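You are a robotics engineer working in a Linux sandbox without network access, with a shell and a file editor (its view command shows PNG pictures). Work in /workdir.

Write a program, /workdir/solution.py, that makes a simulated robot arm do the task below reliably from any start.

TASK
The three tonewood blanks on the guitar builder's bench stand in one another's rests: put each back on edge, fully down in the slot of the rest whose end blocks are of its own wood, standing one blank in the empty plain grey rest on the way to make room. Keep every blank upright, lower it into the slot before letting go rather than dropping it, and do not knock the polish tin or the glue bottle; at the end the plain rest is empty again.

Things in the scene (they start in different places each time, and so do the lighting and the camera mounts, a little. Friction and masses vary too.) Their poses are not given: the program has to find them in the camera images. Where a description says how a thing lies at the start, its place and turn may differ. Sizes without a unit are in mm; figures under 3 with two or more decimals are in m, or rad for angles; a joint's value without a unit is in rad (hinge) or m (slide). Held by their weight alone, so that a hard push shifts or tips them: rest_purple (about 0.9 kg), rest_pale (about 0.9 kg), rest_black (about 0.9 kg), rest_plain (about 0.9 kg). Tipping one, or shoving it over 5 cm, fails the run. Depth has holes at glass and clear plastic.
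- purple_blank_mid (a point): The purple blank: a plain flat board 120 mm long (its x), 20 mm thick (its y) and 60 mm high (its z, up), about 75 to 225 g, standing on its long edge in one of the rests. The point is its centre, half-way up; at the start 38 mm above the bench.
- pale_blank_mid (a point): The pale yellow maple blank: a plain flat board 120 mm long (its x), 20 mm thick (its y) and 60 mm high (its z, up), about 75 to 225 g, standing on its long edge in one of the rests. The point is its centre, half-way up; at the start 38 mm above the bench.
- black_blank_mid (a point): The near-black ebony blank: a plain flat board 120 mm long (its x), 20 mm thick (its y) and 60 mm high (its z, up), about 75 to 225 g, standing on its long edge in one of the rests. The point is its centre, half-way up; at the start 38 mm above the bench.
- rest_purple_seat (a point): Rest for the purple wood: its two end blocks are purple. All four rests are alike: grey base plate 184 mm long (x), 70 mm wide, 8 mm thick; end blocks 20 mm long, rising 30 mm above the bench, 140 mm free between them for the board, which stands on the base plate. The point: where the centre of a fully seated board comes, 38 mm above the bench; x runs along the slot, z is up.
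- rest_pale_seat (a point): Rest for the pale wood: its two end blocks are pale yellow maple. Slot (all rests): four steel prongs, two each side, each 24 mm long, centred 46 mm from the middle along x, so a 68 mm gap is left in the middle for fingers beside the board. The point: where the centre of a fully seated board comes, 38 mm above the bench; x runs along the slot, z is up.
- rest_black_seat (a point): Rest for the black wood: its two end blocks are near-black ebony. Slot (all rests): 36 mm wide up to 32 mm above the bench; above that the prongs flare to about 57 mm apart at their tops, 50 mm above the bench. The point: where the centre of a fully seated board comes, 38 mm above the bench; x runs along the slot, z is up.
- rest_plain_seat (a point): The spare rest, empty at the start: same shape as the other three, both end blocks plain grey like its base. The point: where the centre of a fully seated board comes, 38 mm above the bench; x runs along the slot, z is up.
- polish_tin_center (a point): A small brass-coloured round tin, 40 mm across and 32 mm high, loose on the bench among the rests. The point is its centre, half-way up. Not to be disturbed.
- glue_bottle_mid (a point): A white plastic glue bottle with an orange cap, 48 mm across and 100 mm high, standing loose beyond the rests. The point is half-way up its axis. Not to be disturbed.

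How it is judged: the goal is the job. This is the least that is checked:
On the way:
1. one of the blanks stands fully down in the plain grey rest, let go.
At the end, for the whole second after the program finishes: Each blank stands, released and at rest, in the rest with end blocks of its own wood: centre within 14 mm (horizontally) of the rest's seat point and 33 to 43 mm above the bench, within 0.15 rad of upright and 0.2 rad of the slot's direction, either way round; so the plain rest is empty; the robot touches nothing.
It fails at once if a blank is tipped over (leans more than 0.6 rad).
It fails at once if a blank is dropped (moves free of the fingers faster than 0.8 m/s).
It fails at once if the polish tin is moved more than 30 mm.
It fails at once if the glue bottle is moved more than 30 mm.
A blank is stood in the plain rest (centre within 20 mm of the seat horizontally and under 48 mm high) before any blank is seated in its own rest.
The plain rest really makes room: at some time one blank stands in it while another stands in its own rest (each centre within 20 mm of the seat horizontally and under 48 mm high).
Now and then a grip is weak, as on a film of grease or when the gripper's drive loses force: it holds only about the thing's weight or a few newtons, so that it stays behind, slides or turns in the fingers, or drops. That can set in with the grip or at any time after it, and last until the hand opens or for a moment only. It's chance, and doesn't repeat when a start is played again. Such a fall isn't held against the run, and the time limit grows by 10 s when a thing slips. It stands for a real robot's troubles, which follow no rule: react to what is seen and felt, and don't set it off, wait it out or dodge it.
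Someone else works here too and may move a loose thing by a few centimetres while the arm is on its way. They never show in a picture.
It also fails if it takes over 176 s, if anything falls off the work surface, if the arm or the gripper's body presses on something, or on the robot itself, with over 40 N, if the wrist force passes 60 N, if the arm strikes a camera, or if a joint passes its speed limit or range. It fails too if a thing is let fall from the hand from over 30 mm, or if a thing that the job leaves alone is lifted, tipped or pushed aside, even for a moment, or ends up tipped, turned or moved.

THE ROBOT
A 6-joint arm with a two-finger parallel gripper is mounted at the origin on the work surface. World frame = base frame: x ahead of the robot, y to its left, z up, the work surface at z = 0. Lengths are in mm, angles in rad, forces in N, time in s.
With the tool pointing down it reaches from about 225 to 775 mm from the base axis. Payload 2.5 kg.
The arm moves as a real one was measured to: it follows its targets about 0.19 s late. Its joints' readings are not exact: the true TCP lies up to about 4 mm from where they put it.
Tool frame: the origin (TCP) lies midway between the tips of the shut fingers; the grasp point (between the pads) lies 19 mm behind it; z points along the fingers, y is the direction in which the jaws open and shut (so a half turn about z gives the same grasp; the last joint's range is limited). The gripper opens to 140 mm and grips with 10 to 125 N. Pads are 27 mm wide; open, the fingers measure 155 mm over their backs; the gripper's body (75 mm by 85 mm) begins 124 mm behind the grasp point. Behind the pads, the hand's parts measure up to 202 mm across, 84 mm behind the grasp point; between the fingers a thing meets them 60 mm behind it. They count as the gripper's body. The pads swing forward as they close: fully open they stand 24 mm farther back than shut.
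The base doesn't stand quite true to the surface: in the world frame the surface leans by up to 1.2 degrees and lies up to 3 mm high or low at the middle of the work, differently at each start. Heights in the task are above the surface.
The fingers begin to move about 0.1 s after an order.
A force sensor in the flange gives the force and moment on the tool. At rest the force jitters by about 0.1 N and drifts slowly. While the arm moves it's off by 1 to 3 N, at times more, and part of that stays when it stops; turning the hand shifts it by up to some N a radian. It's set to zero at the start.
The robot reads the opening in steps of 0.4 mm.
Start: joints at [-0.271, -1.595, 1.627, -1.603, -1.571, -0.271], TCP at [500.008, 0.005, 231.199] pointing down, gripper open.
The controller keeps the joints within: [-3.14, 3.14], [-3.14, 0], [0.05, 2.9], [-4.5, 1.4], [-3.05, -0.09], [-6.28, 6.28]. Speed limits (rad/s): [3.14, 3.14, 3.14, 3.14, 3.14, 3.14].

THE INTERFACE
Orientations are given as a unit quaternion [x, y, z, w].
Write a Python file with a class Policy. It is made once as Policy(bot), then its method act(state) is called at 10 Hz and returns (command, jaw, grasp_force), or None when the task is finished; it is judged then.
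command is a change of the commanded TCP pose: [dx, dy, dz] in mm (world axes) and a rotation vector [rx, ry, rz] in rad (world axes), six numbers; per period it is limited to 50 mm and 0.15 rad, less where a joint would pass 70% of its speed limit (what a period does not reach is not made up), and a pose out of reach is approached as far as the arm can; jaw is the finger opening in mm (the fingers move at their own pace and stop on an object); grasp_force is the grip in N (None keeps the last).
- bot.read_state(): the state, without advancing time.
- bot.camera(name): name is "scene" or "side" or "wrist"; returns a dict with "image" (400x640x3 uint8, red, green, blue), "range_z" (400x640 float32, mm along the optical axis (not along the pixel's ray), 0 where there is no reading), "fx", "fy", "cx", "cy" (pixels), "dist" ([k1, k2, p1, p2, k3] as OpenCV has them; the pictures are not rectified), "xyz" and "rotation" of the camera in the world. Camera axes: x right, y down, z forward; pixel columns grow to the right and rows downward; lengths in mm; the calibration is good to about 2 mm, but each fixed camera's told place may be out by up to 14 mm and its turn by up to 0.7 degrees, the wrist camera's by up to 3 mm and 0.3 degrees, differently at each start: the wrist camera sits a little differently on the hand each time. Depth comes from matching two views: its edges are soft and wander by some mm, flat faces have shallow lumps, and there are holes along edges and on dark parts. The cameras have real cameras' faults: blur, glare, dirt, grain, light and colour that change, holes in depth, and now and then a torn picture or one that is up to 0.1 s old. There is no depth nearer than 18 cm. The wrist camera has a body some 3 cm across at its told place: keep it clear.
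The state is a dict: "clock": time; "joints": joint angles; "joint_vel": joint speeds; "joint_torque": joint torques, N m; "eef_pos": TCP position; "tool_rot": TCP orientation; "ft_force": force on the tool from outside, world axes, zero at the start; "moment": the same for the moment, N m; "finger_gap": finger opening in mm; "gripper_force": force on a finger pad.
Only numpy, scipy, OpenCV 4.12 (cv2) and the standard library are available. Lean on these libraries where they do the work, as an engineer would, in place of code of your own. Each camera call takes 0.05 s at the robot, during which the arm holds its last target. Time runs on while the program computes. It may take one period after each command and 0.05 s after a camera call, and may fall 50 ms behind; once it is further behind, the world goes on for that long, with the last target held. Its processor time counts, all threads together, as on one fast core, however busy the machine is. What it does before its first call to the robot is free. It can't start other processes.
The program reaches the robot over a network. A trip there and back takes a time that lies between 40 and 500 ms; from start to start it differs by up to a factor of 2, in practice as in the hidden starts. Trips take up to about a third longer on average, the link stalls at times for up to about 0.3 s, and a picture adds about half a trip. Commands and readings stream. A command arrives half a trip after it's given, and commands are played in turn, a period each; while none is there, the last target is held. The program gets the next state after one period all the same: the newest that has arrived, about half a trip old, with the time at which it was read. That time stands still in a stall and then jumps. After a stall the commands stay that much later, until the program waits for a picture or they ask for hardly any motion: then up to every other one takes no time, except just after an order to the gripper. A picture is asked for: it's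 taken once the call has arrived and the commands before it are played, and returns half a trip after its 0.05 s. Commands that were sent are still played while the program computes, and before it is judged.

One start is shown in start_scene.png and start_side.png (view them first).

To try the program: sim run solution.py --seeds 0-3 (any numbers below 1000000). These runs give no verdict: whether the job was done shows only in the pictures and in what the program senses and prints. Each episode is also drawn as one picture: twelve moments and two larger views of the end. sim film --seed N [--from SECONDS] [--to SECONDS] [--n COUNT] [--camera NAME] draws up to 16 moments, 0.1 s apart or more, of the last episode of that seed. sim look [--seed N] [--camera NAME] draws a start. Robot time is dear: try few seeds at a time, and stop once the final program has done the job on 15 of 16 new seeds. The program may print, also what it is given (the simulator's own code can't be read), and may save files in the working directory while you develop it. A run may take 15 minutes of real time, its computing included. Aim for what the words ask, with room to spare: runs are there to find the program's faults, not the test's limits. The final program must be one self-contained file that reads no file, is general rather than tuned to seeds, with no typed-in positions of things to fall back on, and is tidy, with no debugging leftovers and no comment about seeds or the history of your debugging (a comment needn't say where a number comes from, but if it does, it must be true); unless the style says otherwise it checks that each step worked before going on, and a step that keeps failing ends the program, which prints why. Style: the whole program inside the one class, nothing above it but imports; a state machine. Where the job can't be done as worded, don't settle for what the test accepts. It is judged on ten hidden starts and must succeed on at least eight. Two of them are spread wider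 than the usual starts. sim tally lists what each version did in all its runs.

View /workdir/start_scene.png

View /workdir/start_side.png

```bash
cd /workdir; ls -la; sim --help; sim run --help; sim look --help; sim film --help; nproc; python3 -V
```

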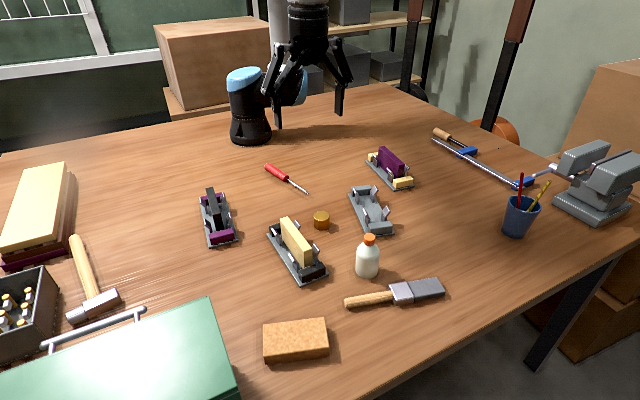

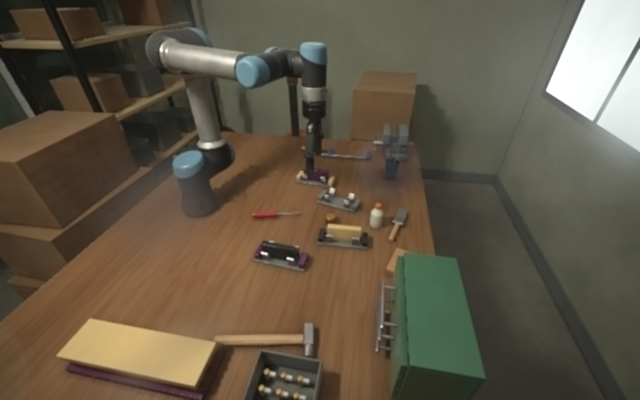

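```text
total 664
drwxr-xr-x  3 agent agent   4096 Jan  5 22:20 .
drwxr-xr-x 23 root  root    4096 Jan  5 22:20 ..
drwxr-xr-x  2 agent agent   4096 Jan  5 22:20 pics
-rw-r--r--  1 agent agent 405658 Jan  1  1970 start_scene.png
-rw-r--r--  1 agent agent 257682 Jan  1  1970 start_side.png
usage: sim [-h] {run,look,film,tally} ...

positional arguments:
  {run,look,film,tally}

options:
  -h, --help            show this help message and exit
usage: sim run [-h] [--seeds SEEDS] [--film] program

positional arguments:
  program

options:
  -h, --help     show this help message and exit
  --seeds SEEDS
  --film
usage: sim look [-h] [--seed SEED] [--camera CAMERA]

options:
  -h, --help       show this help message and exit
  --seed SEED
  --camera CAMERA
usage: sim film [-h] [--seed SEED] [--from START] [--to STOP] [--n N]
                [--camera CAMERA]

options:
  -h, --help       show this help message and exit
  --seed SEED
  --from START
  --to STOP
  --n N
  --camera CAMERA
4
Python 3.13.15
```

```bash
cd /workdir; mkdir -p d; cat > cap.py <<'E'
import numpy as np, pickle, time
class Policy:
    def __init__(s,bot): s.bot=bot
    def act(s,st):
        print(st)
        o={'st':st}
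        for n in ('scene','side','wrist'):
            o[n]=s.bot.camera(n); print(n,{k:v for k,v in o[n].items() if k not in('image','range_z')}, s.bot.read_state()['clock'])
        pickle.dump(o,open('d/start_%d.pkl'%(time.time()*1000),'wb'))
        return None
E
time sim run cap.py --seeds 0-0; ls d pics; sim look --seed 1 --camera wrist; sim tally
```

```text
seed 0: ran (2.11 s)
  peaks (forces smoothed over 0.04 s; joint_speed as a share of its limit): {'wrist_N': 0.03, 'joint_speed': 0.0}
  printed:
    {'clock': 0.0, 'joints': array([-0.271308, -1.5945  ,  1.627212, -1.6035  , -1.5708  , -0.27132 ]), 'joint_vel': array([ 0.00146353, -0.00100704, -0.00255378, -0.00083639, -0.00254145,
           -0.00025497]), 'joint_torque': array([-2.90788553e-01, -2.24934973e+01, -2.37023223e+01, -2.64141938e+00,
           -2.53483887e-02,  3.44711477e-03]), 'eef_pos': array([5.00004331e+02, 1.72920814e-03, 2.31192960e+02]), 'tool_rot': array([ 1.00000000e+00,  6.00000765e-06, -4.50330370e-06,  6.53638330e-07]), 'ft_force': array([0., 0., 0.]), 'moment': array([-3.26394619e-05, -4.59247656e-04,  2.77803683e-04]), 'gripper_force': 0.0, 'finger_gap': 140.178}
    scene {'fx': 345.89444444444445, 'fy': 345.89444444444445, 'cx': 319.5, 'cy': 199.5, 'dist': array([-0.,  0.,  0.,  0.,  0.]), 'xyz': array([1157.47234163, -314.3140588 ,  571.41736474]), 'rotation': array([ 0.75600589,  0.46192339, -0.23393039, -0.40044781])} 0.2
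    side {'fx': 291.4111111111111, 'fy': 291.23333333333335, 'cx': 320.6222222222222, 'cy': 203.5888888888889, 'dist': array([0., 0., 0., 0., 0.]), 'xyz': array([ 713.65436113, -887.00314302,  739.99912487]), 'rotation': array([ 0.88683193,  0.0885874 , -0.04256398, -0.45151933])} 0.4667
    wrist {'fx': 406.5611111111111, 'fy': 406.5611111111111, 'cx': 320.32222222222225, 'cy': 202.72222222222223, 'dist': array([0., 0., 0., 0., 0.]), 'xyz': array([585.23301763, -15.05007749, 455.10783426]), 'rotation': array([ 0.70143679, -0.70128823, -0.08968428,  0.09021076])} 0.7333
1 run
d:
start_1799187671699.pkl

pics:
picture: /workdir/pics/look_1.png
version 1, cap.py: 1 runs, on seeds 0; peak wrist force 0 N, highest fall 0 mm, largest shift of a thing to be left alone 0 mm
The program as it stands hasn't run.

real	0m5.566s
user	0m0.042s
sys	0m0.004s
```

View /workdir/pics/look_1.png

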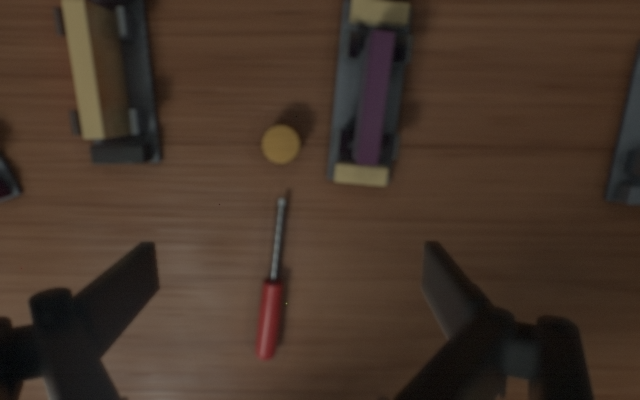

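```bash
cd /workdir; for i in 1 2 3 4 5 6 7 8 9 10 11 12; do sim look --seed $i --camera scene >/dev/null; done; python3 -c "
import cv2,numpy as np
im=[cv2.imread(f'pics/look_{i}.png') for i in range(1,13)]
cv2.imwrite('m.png',np.vstack([np.hstack(im[i:i+3]) for i in range(0,12,3)]))"
```

View /workdir/m.png

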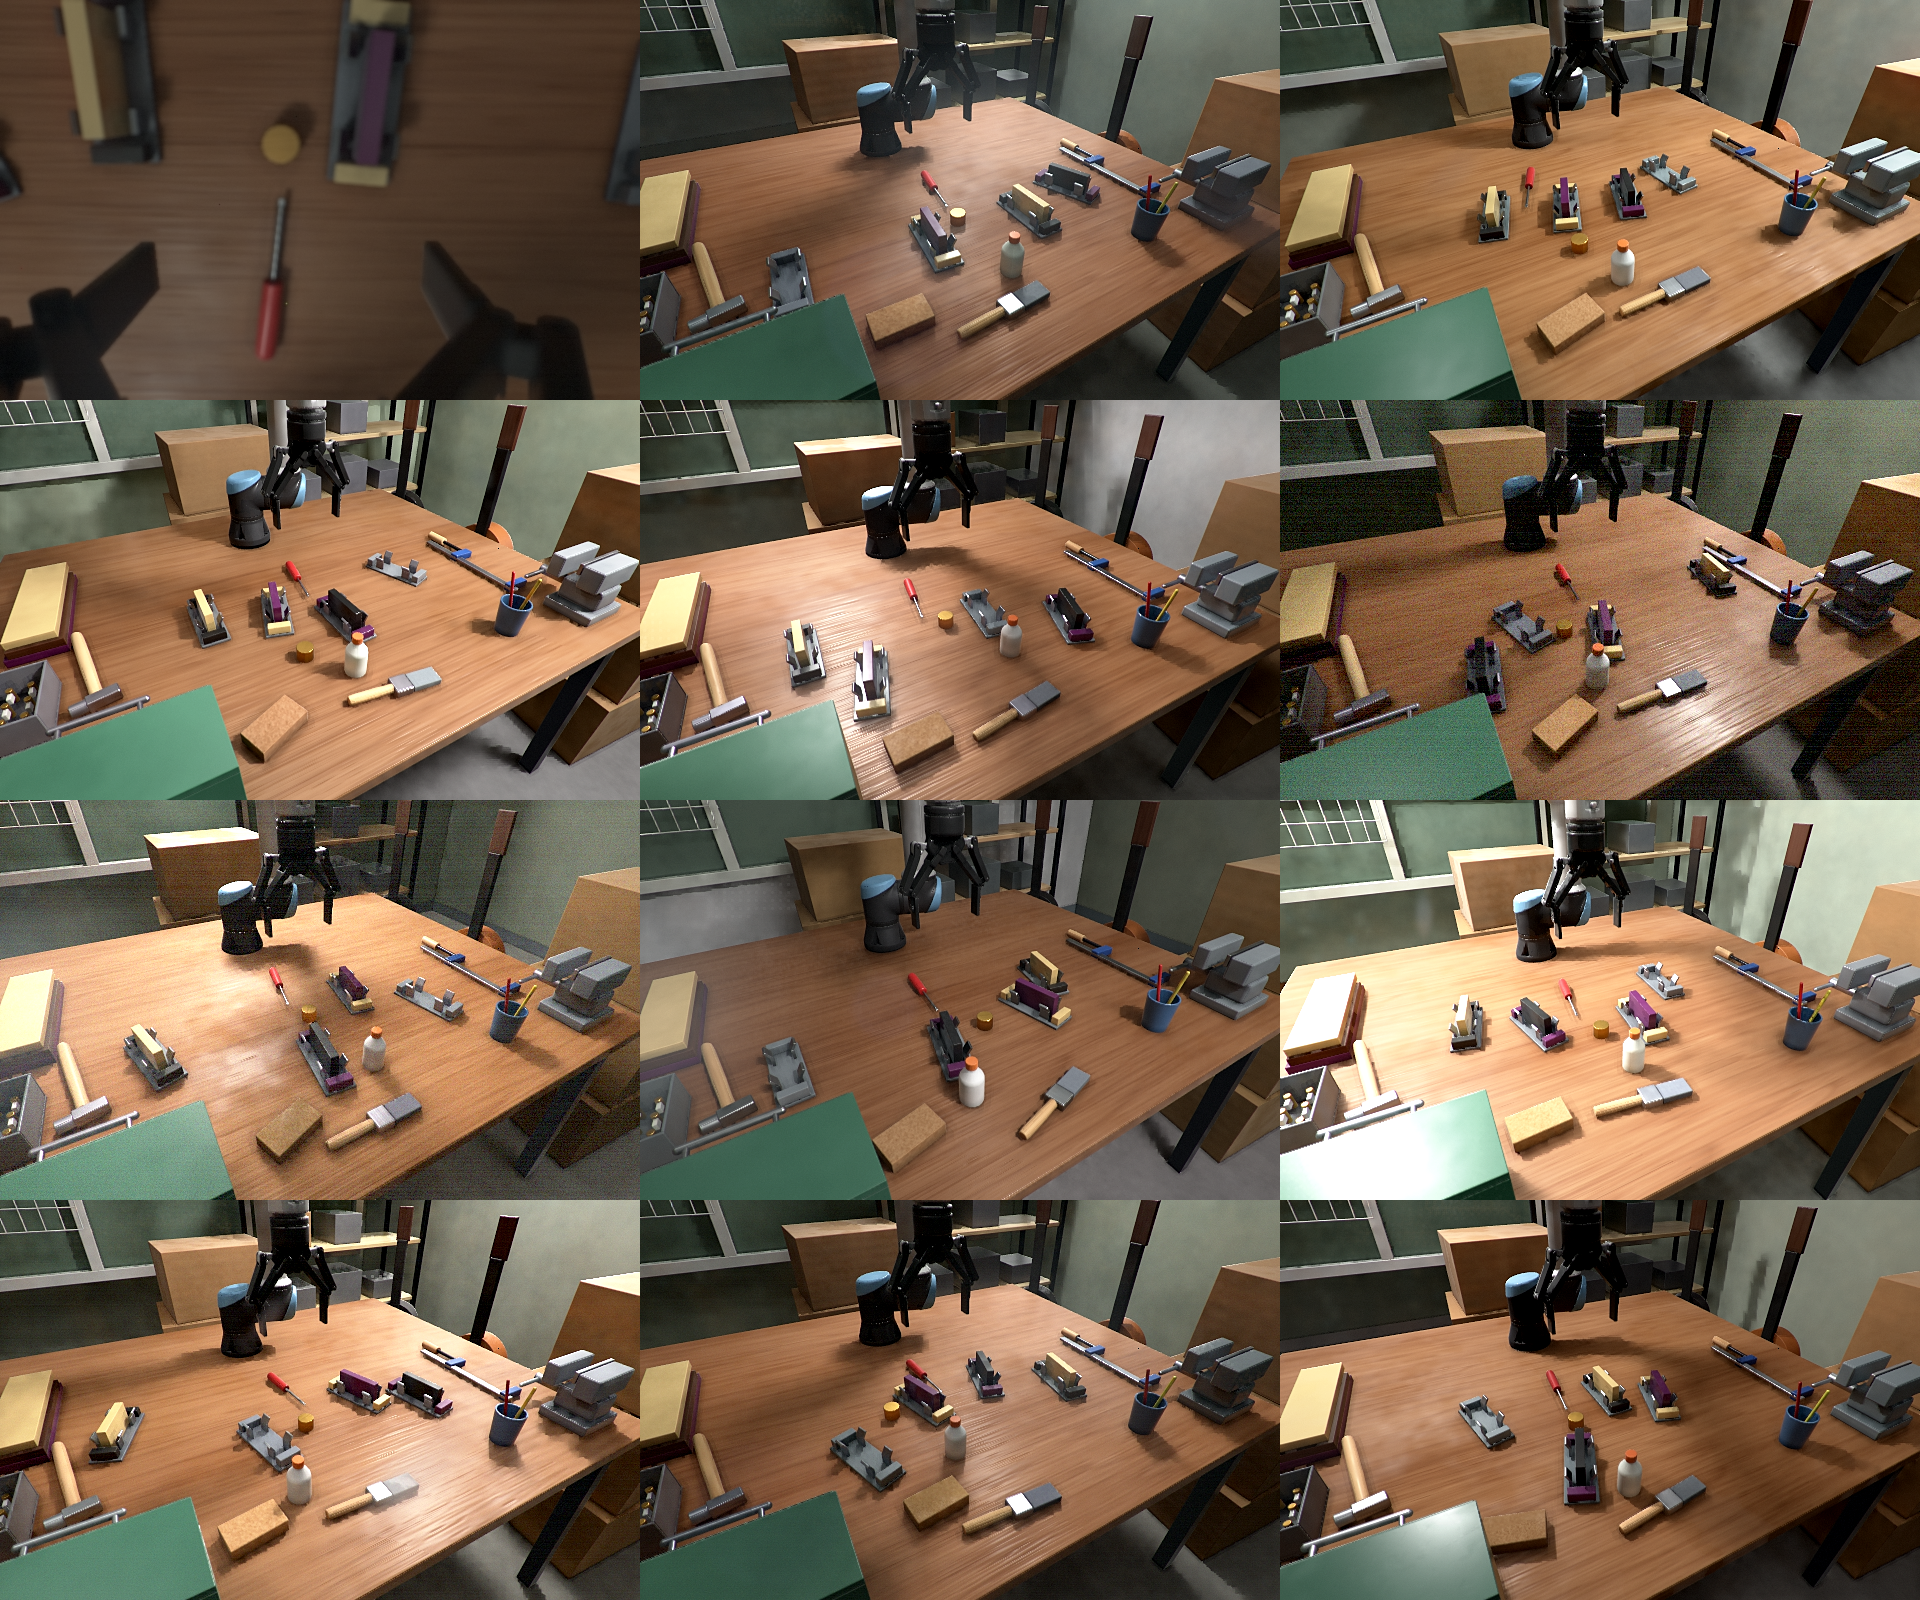

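```bash
cd /workdir; rm d/*; cat > cap.py <<'E'
import numpy as np, pickle, time
from scipy.spatial.transform import Rotation as R
class Policy:
    def __init__(s,bot):
        s.bot=bot; s.g=s.run(); st=bot.read_state(); s.p=st['eef_pos'].copy(); s.r=R.from_quat(st['tool_rot'])
    def mv(s,p,yaw,tilt=0,jaw=140):
        r=R.from_euler('z',yaw)*R.from_euler('y',-tilt)*R.from_quat([1,0,0,0]); p=np.array(p,float)
        d=p-s.p; w=(r*s.r.inv()).as_rotvec(); n=int(max(np.linalg.norm(d)/25,np.linalg.norm(w)/.06,5))
        u=np.diff((1-np.cos(np.linspace(0,np.pi,n+1)))/2)
        for k in u: yield np.r_[d*k,w*k],jaw,40
        s.p,s.r=p,r
        for i in range(8):
            yield np.zeros(6),jaw,40
        print(s.st['clock'],s.st['eef_pos']-p,s.st['ft_force'],s.st['joints'])
    def run(s):
        o=[s.bot.camera(n) for n in('scene','side')]
        for p,y in(([420,-230,300],-.4),([480,0,300],0),([420,230,300],.4)):
            yield from s.mv(p,y,.255)
            o.append(s.bot.camera('wrist'))
        pickle.dump(o,open('d/s_%d.pkl'%(time.time()*1000),'wb'))
    def act(s,st):
        s.st=st
        return next(s.g,None)
E
time sim run cap.py --seeds 5-8; cat > v.py <<'E'
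import pickle,glob,cv2,numpy as np
from scipy.spatial.transform import Rotation as R
def cloud(c):
    v,u=np.mgrid[:400,:640]; z=c['range_z']
    return np.dstack([(u-c['cx'])/c['fx']*z,(v-c['cy'])/c['fy']*z,z])@R.from_quat(c['rotation']).as_matrix().T+c['xyz']
def hm(c):
    h=cv2.applyColorMap(np.clip((cloud(c)[...,2]+15)*2.5,0,255).astype('u1'),cv2.COLORMAP_TURBO);h[c['range_z']==0]=0;return h
if __name__=='__main__':
  for k,f in enumerate(sorted(glob.glob('d/s_*'))):
    o=pickle.load(open(f,'rb')); print([c['dist'] for c in o[:3]])
    cv2.imwrite(f'v{k}.png',np.vstack([np.hstack([c['image'][...,::-1],hm(c)]) for c in [o[0]]+o[2:]]))
E
python3 v.py
```

View /workdir/v0.png

View /workdir/v1.png

```text
seed 5: ran (7.59 s)
  peaks (forces smoothed over 0.04 s; joint_speed as a share of its limit): {'wrist_N': 1.35, 'joint_speed': 0.29}
  printed:
    2.1667 [ 0.00904388  0.01983367 -0.0099362 ] [-0.00342735  0.60782308 -0.6884891 ] [-0.8715   -1.853064  1.75356  -1.69944  -1.455972 -0.458352]
    4.0833 [-0.01171986 -0.03121894 -0.01143192] [-1.11592385 -0.62181271 -0.3854792 ] [-0.347772 -1.851156  1.755264 -1.715208 -1.484748 -0.337332]
    6.0333 [ 0.00141204 -0.03050894 -0.00662685] [-1.49157884 -1.50426237 -0.62194425] [ 0.17496  -1.852404  1.75824  -1.725444 -1.514496 -0.217944]
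seed 6: ran (7.77 s)
  peaks (forces smoothed over 0.04 s; joint_speed as a share of its limit): {'wrist_N': 1.34, 'joint_speed': 0.29}
  printed:
    2.2333 [ 0.02038324  0.03963678 -0.01461694] [ 1.17475327 -0.69366999  0.16595353] [-0.871452 -1.853064  1.753572 -1.699452 -1.455972 -0.458364]
    4.1917 [-0.00581507 -0.02600078 -0.0028392 ] [ 0.33046137 -0.0464766   0.17961754] [-0.347784 -1.851168  1.755264 -1.71522  -1.484712 -0.337356]
    6.1417 [ 0.01749086 -0.03035529 -0.00040418] [-1.13699849  0.4059671   0.26224139] [ 0.174936 -1.852392  1.758228 -1.725468 -1.514472 -0.21798 ]
seed 7: ran (7.67 s)
  peaks (forces smoothed over 0.04 s; joint_speed as a share of its limit): {'wrist_N': 1.35, 'joint_speed': 0.29}
  printed:
    2.2 [ 0.01522806  0.03744459 -0.01671296] [-0.02146746 -0.37904709  0.22369868] [-0.871464 -1.853064  1.753572 -1.69944  -1.455972 -0.458328]
    4.1333 [-0.00910562 -0.02342081  0.00691379] [-0.78312988 -0.15613628  0.29510693] [-0.347772 -1.85118   1.755252 -1.715208 -1.484724 -0.33732 ]
    6.0667 [ 0.00870416 -0.02369199  0.00927237] [-0.87813973  0.28427773  0.63610164] [ 0.174972 -1.852404  1.758216 -1.725456 -1.514496 -0.217944]
seed 8: ran (7.43 s)
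  peaks (forces smoothed over 0.04 s; joint_speed as a share of its limit): {'wrist_N': 1.34, 'joint_speed': 0.29}
  printed:
    2.125 [-0.00404207  0.01433401 -0.02441062] [-1.30906963  1.9545343  -0.69721797] [-0.871512 -1.853064  1.753584 -1.69944  -1.455996 -0.458376]
    4.0167 [-0.00454905 -0.02368543 -0.00606659] [ 0.0948487   0.20224164 -0.81097535] [-0.34776  -1.851168  1.755276 -1.715244 -1.484736 -0.337332]
    5.9083 [ 0.00751072 -0.0294309  -0.00151126] [ 1.44486934 -0.71925545 -0.77488204] [ 0.17496  -1.852416  1.758252 -1.72548  -1.514496 -0.217968]
seed 5 drawn, picture: /workdir/pics/film_5_5.png
seed 6 drawn, picture: /workdir/pics/film_5_6.png
seed 7 drawn, picture: /workdir/pics/film_5_7.png
seed 8 drawn, picture: /workdir/pics/film_5_8.png
4 run
[array([-0.,  0.,  0.,  0.,  0.]), array([0., 0., 0., 0., 0.]), array([0., 0., 0., 0., 0.])]
[array([-0.,  0.,  0.,  0.,  0.]), array([0., 0., 0., 0., 0.]), array([0., 0., 0., 0., 0.])]
[array([-0.,  0.,  0.,  0.,  0.]), array([0., 0., 0., 0., 0.]), array([0., 0., 0., 0., 0.])]
[array([-0.,  0.,  0.,  0.,  0.]), array([0., 0., 0., 0., 0.]), array([0., 0., 0., 0., 0.])]

real	0m17.387s
user	0m0.039s
sys	0m0.015s
```

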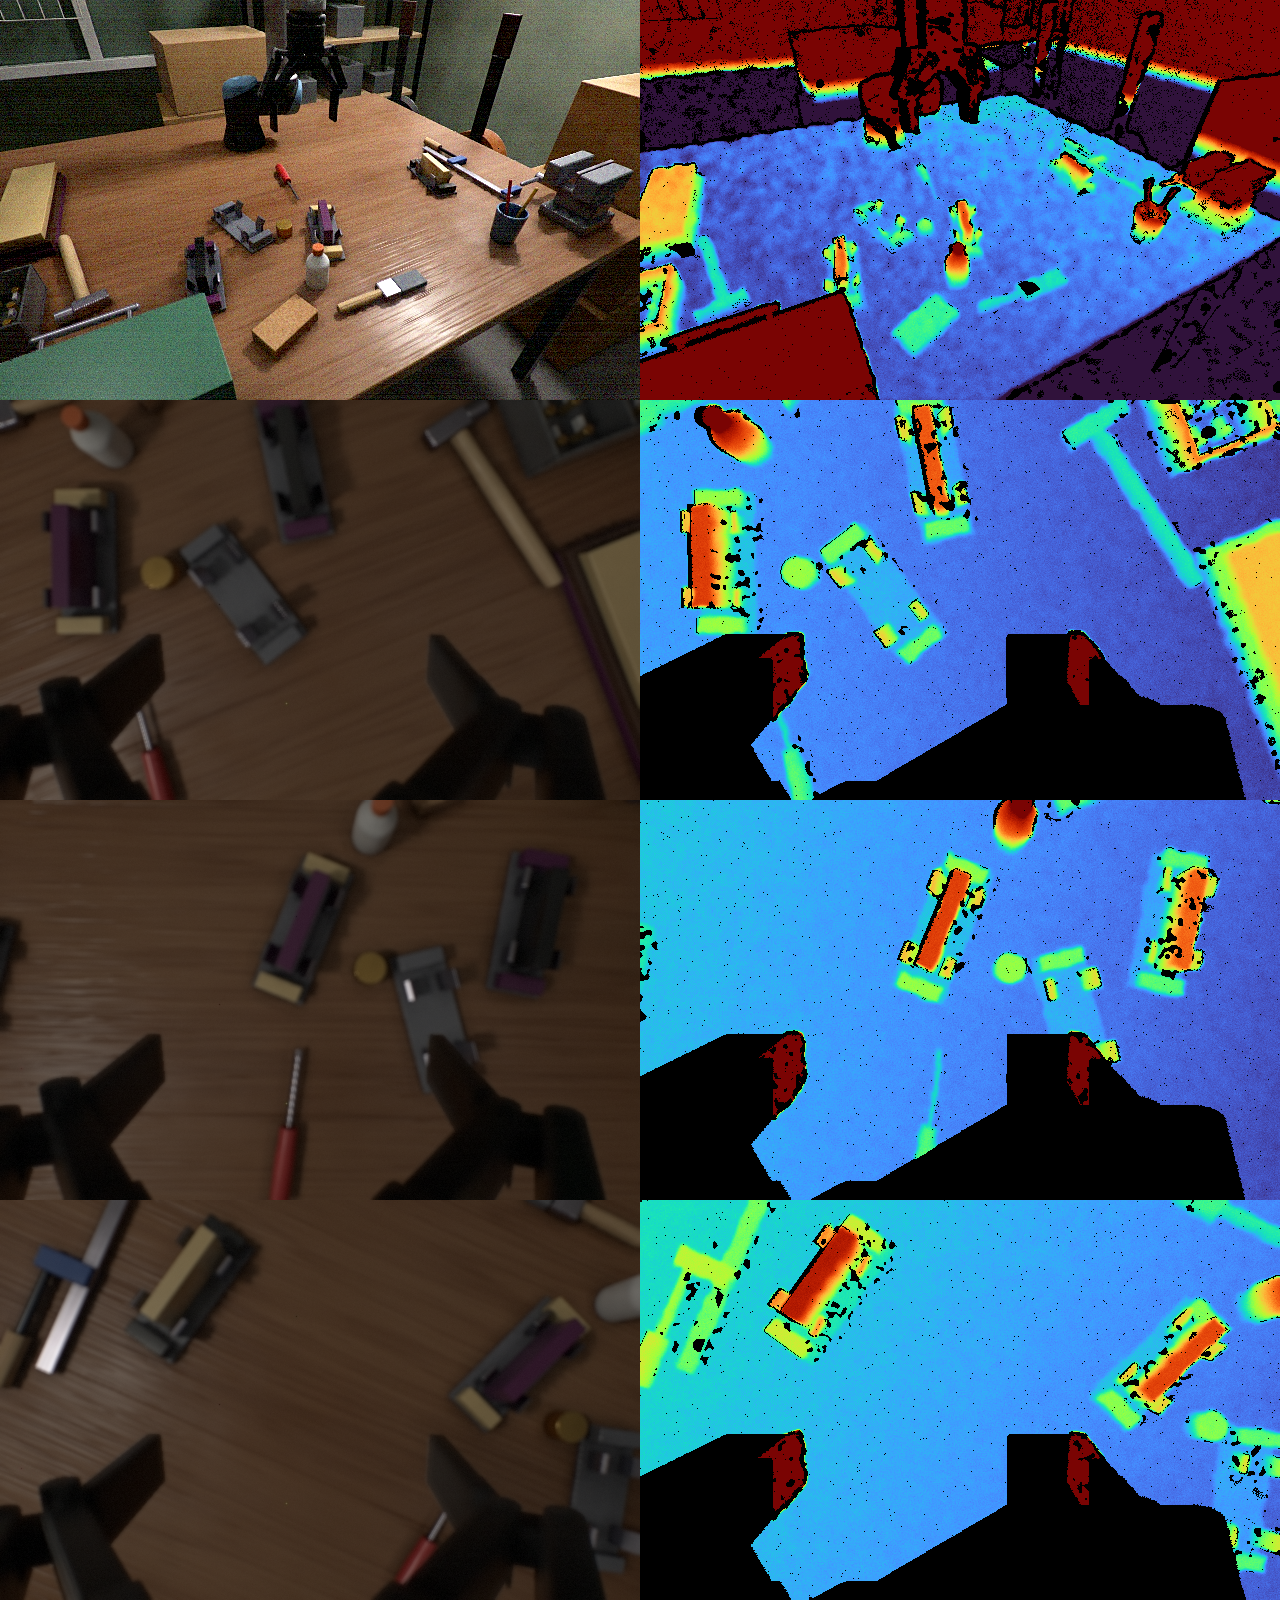

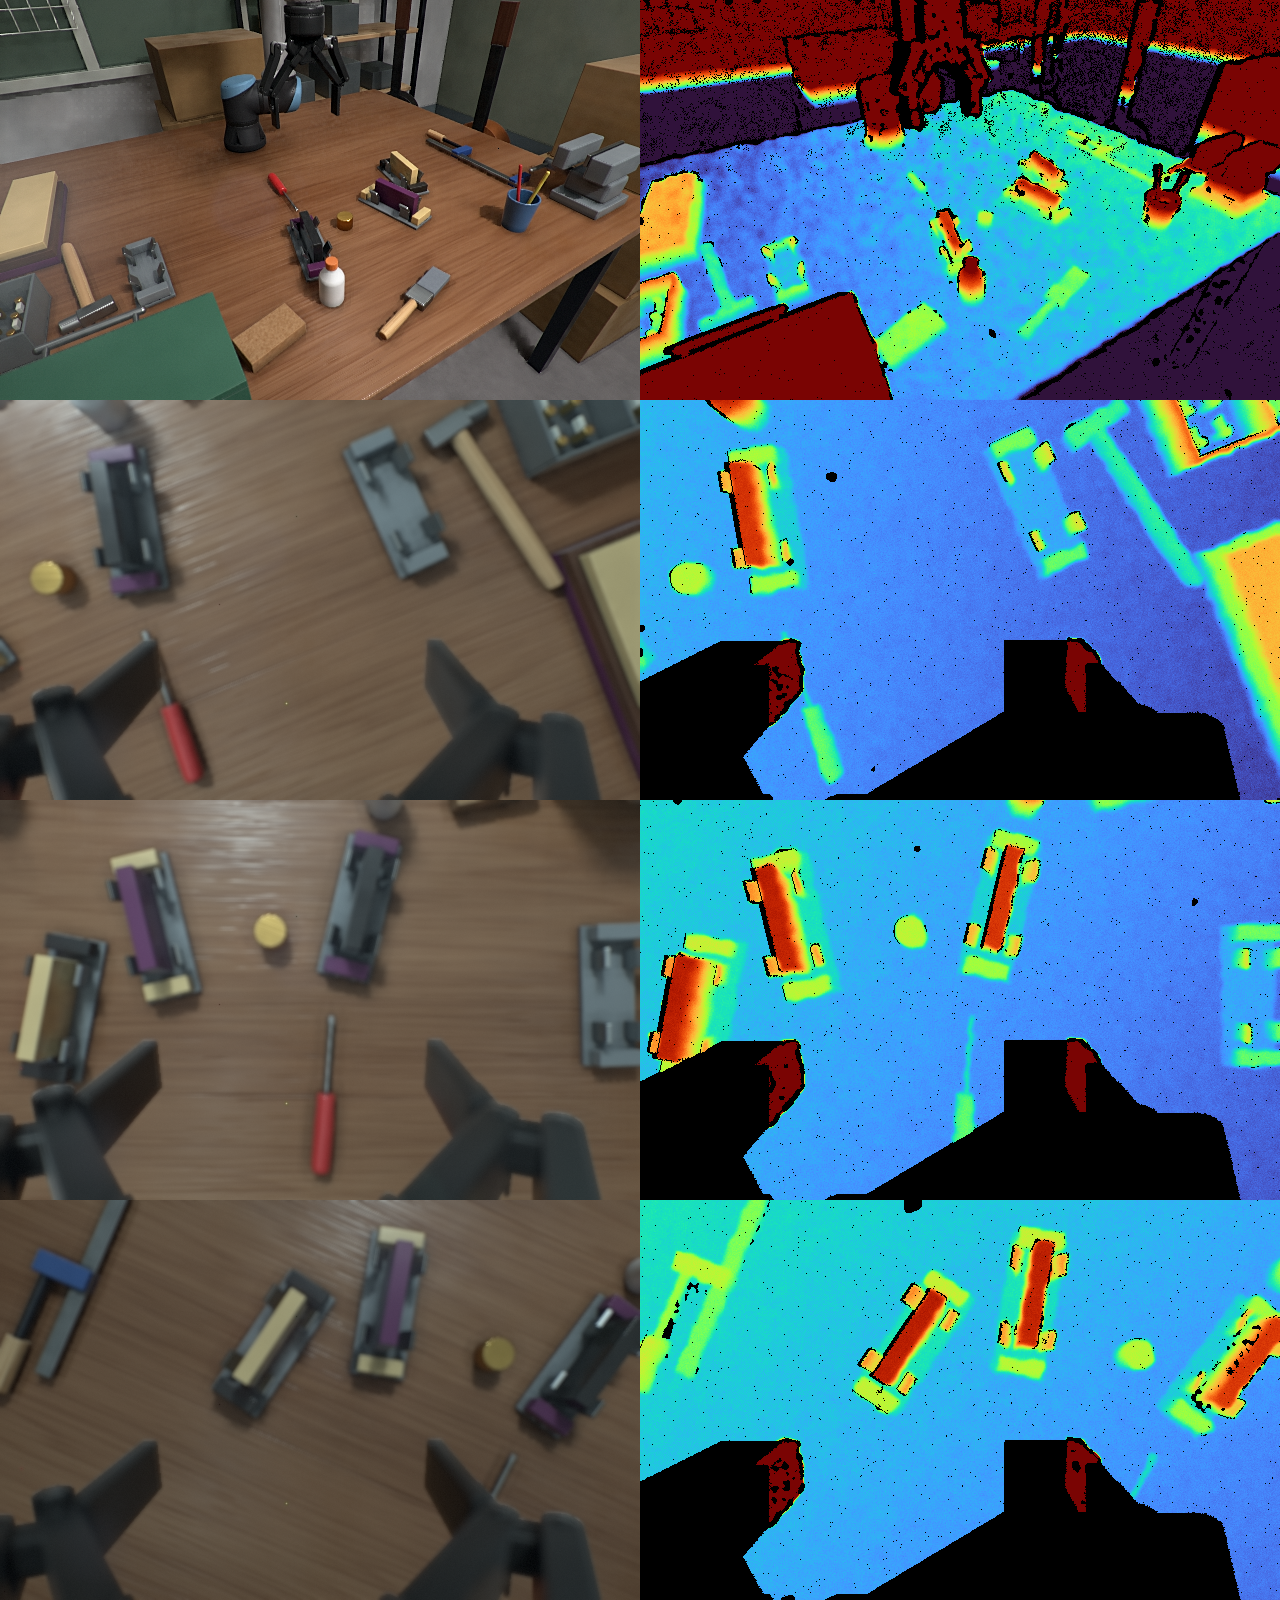

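```bash
cd /workdir; cat > t.py <<'E'
from v import *
import time
def level(c):
    P=cloud(c)[c['range_z']>0]; S=P[::23]; S=S[abs(S[:,2])<30]; A=np.c_[S[:,:2],np.ones(len(S))]; k=np.ones(len(S),bool)
    for t in(10,6,4,3,2,2):
        w=np.linalg.lstsq(A[k],S[k,2],rcond=None)[0]; r=S[:,2]-A@w; k=abs(r-np.median(r))<t
    print(w.round(4),(w@[550,0,1]).round(1),k.mean().round(2),r[k].std().round(2))
    P[:,2]-=P[:,:2]@w[:2]+w[2]; return P
T=[]
for f in sorted(glob.glob('d/s_*')):
    o=pickle.load(open(f,'rb'))
    for c in o[2:]:
        P=level(c); m=np.zeros((500,800),'u1'); Q=P[(abs(P[:,2]-68)<4)&(abs(P[:,1])<790)]
        m[(Q[:,0]/2).astype(int),(Q[:,1]/2+400).astype(int)]=1
        for k in cv2.findContours(m,0,1)[0]:
            (a,b),(w,h),t=cv2.minAreaRect(k)
            if 55<max(w,h)<65 and min(w,h)<14:
                t=np.radians(t+(90 if h>w else 0)); d=np.array([np.sin(t),np.cos(t)]); ctr=np.array([b*2+1,a*2-799]); print('  ',ctr.round(),np.arctan(d[1]/d[0]).round(2),round(w*2),round(h*2))
                L=(P[:,:2]-ctr)@np.array([d,[-d[1],d[0]]]).T; s=(abs(L)<[110,60]).all(1); H=np.full((110,60),-20.)
                np.maximum.at(H,tuple(((L[s]+[110,60])/2).astype(int).T),P[s,2]); H[H==-20]=np.nan; T+=[H,H[::-1],H[:,::-1],H[::-1,::-1]]
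M=np.nanmedian(T,0); np.set_printoptions(linewidth=200); print(np.arange(1,44,2)); print(np.c_[np.arange(1,104,2),M[55:107,30:52]].round().astype(int)[:26]);print(np.c_[np.arange(1,104,2),M[55:107,30:52]].round().astype(int)[26:])
E
python3 t.py
```

```text
[0.006  0.0169 0.8792] 4.2 0.75 0.89
   [604.  -1.] -0.38 25 116
   [ 608. -288.] -0.2 19 120
[0.0058 0.0204 0.495 ] 3.7 0.86 0.89
   [602.   5.] -0.39 21 117
   [ 605. -283.] -0.18 23 117
[0.0037 0.0232 0.2954] 2.3 0.84 0.91
   [596.   9.] -0.39 22 117
   [521. 430.] -0.21 24 117
[ 0.0119  0.0153 -0.0343] 6.5 0.78 0.89
   [628. -69.] -0.23 23 119
[ 0.0122  0.0174 -0.2182] 6.5 0.83 0.9
   [628. -65.] -0.23 21 118
   [603. 193.] 0.23 119 23
   [500. 307.] -0.2 23 118
[ 0.0113  0.0192 -0.3923] 5.8 0.86 0.9
   [623. -62.] -0.24 24 119
   [599. 196.] 0.25 119 22
   [496. 309.] -0.19 21 118
[-2.8000e-03 -3.2000e-03  3.2507e+00] 1.7 0.77 0.89
   [ 469. -142.] 0.22 118 23
[-2.4000e-03 -5.0000e-04  3.0906e+00] 1.8 0.86 0.9
   [566. 112.] -0.12 22 118
[-3.4000e-03  2.0000e-03  3.0465e+00] 1.2 0.8 0.9
   [561. 113.] -0.12 22 122
   [ 459. -139.] 0.19 115 26
[-9.40000e-03  4.90000e-03  1.28149e+01] 7.7 0.83 0.89
   [670. -37.] -0.14 25 119
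   [ 481. -369.] 0.28 118 23
[-1.01000e-02  7.90000e-03  1.25242e+01] 7.0 0.84 0.9
   [667. -34.] -0.1 20 121
   [ 477. -366.] 0.26 120 23
   [476. 163.] -0.12 23 117
[-1.2500e-02  1.0000e-02  1.2314e+01] 5.4 0.83 0.89
   [664. -34.] -0.12 23 120
   [471. 165.] -0.18 20 118
[ 1  3  5  7  9 11 13 15 17 19 21 23 25 27 29 31 33 35 37 39 41 43]
[[ 1 69 68 68 68 66 51  9  9  9  9  9  9  8  8  8  8  7  4  2  1  1  1]
 [ 3 69 68 68 68 66 55 10 10  9  9  9  8  9  9  9  8  7  5  2  1  1  1]
 [ 5 68 68 68 68 66 53 10  9  9  9  9  8  9  9  8  8  7  4  2  1  1  1]
 [ 7 68 69 69 68 66 54 10  9  9  9  9  8  9  9  8  8  7  4  2  1  1  1]
 [ 9 69 68 68 68 66 52 10  9  9  9  9  9  9  9  8  8  7  4  2  1  1  0]
 [11 68 69 68 68 66 55  9  9  9  9  9  9  9  9  8  8  7  5  2  1  1  0]
 [13 68 69 68 68 67 59 10  9  9  9  9  9  9  9  9  8  7  4  2  1  1  1]
 [15 68 69 68 68 67 58 10  9  9  9  9  9  9  9  9  8  7  5  2  1  0  1]
 [17 69 69 68 68 67 56 10  9  9  9  9  9  9  8  9  8  7  5  2  1  1  0]
 [19 69 69 68 68 67 58 11  9  9  9  9  9  9  9  8  8  7  5  2  1  1  1]
 [21 69 68 68 68 67 57 10  9  9  9  9  9  9  9  9  8  7  4  2  1  1  1]
 [23 68 68 68 68 67 54 10  9  9  9  9  9  9  9  9  8  7  5  2  1  1  0]
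 [25 68 69 69 68 67 59 11 10  9  9  9  9  9  9  9  8  6  5  2  1  1  1]
 [27 69 69 68 68 67 58 13 10  9  9  9  9  9  9  9  9  7  4  2  1  1  1]
 [29 69 68 68 68 67 58 16 10 10 10 10 10  9  9  9  8  7  5  2  1  1  1]
 [31 69 68 69 68 66 59 20 17 15 15 17 11 13 10  9  8  7  5  2  1  1  1]
 [33 69 69 68 68 66 60 24 21 19 26 29 30 31 30 20  9  8  5  3  1  1  1]
 [35 68 68 68 68 66 60 29 23 21 30 35 36 40 41 40 12  8  6  2  1  1  1]
 [37 69 68 68 68 66 59 28 24 28 33 37 40 43 45 45 42  9  5  2  1  1  1]
 [39 68 69 68 68 66 58 27 24 29 36 38 41 44 46 46 44  9  5  2  1  1  1]
 [41 68 69 69 68 66 61 28 27 30 35 39 42 44 46 47 46  9  7  2  1  1  1]
 [43 69 68 69 68 66 62 28 26 33 36 39 42 45 47 47 46 10  6  2  1  1  1]
 [45 68 68 68 68 66 61 32 26 33 37 39 41 45 46 47 45  9  6  2  1  1  1]
 [47 69 69 68 68 66 63 27 28 32 36 39 42 45 46 47 45 31  5  2  1  1  1]
 [49 68 68 68 68 66 61 29 31 33 35 39 42 45 46 47 45 14  7  2  1  1  1]
 [51 68 68 68 68 66 60 28 26 33 36 39 42 45 46 47 45 11  5  3  1  1  1]]
[[ 53  68  68  68  68  66  59  24  23  31  35  38  41  44  46  46  45   9   5   2   1   1   1]
 [ 55  68  68  68  68  65  59  22  22  31  32  38  40  42  44  45  41   9   6   2   1   1   1]
 [ 57  67  67  67  66  64  54  23  23  27  31  35  37  40  43  41  22   8   5   3   1   1   0]
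 [ 59  64  64  63  62  53  32  16  18  21  25  29  30  34  30  29  10   8   6   2   1   1   1]
 [ 61  54  57  49  41  23  17  15  16  16  20  15  17  15  14  10   9   8   6   2   1   1   1]
 [ 63  20  22  19  17  17  14  13  15  16  17  14  15  15  12  10   9   8   6   3   1   1   1]
 [ 65  20  17  16  16  14  14  14  16  15  16  15  14  13  11  10   9   8   6   3   1   1   1]
 [ 67  23  23  20  20  16  18  19  17  20  21  21  20  16  12  10   9   8   5   3   1   1   1]
 [ 69  24  29  27  25  25  25  27  27  26  27  27  26  20  18  10   9   9   5   3   1   1   1]
 [ 71  29  29  30  29  29  29  29  29  29  29  29  28  26  22  14  10   8   5   2   1   1   1]
 [ 73  30  30  30  30  30  30  30  30  30  30  30  29  28  26  17  11   8   5   2   1   1   1]
 [ 75  30  30  31  30  30  30  30  30  30  30  30  30  29  26  19  10   8   6   2   1   1   1]
 [ 77  31  30  30  30  30  30  30  30  31  30  30  30  29  26  18  11   8   6   2   2   1   1]
 [ 79  30  31  30  30  30  30  31  30  30  30  30  30  29  27  21  10   8   6   3   1   1   1]
 [ 81  30  30  30  30  30  30  31  31  30  30  30  30  29  26  20  10   8   6   3   1   1   1]
 [ 83  30  30  30  30  30  30  30  30  30  30  30  30  29  26  19  11   8   6   2   2   1   1]
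 [ 85  30  30  30  30  30  30  30  29  30  30  30  29  28  25  18  11   8   5   3   1   1   1]
 [ 87  29  28  28  28  29  28  28  29  28  29  28  28  26  22  14   9   8   5   2   1   1   1]
 [ 89  26  26  26  25  25  26  26  26  26  26  26  24  22  17  13   8   7   4   2   1   1   1]
 [ 91  20  21  18  19  20  19  19  19  20  20  21  18  16  12   9   7   4   3   1   1   1   1]
 [ 93  11  12  10  11  10  11   9  10  10   7  12  11   8   8   6   5   3   2   1   1   1   1]
 [ 95   5   4   4   5   4   3   4   5   3   3   4   4   4   3   3   2   2   1   1   1   1   1]
 [ 97   2   3   2   1   1   2   2   2   2   2   1   2   1   2   2   1   1   1   1   1   1   1]
 [ 99   1   1   1   1   1   1   1   1   1   1   1   1   1   1   1   1   1   1   1   1   1   1]
 [101   1   1   1   1   1   1   1   1   1   1   1   1   1   1   1   1   1   1   0   1   0   1]
 [103   1   1   1   1   1   1   1   1   1   1   1   1   1   1   1   1   1   1   1   1   1   0]]
```

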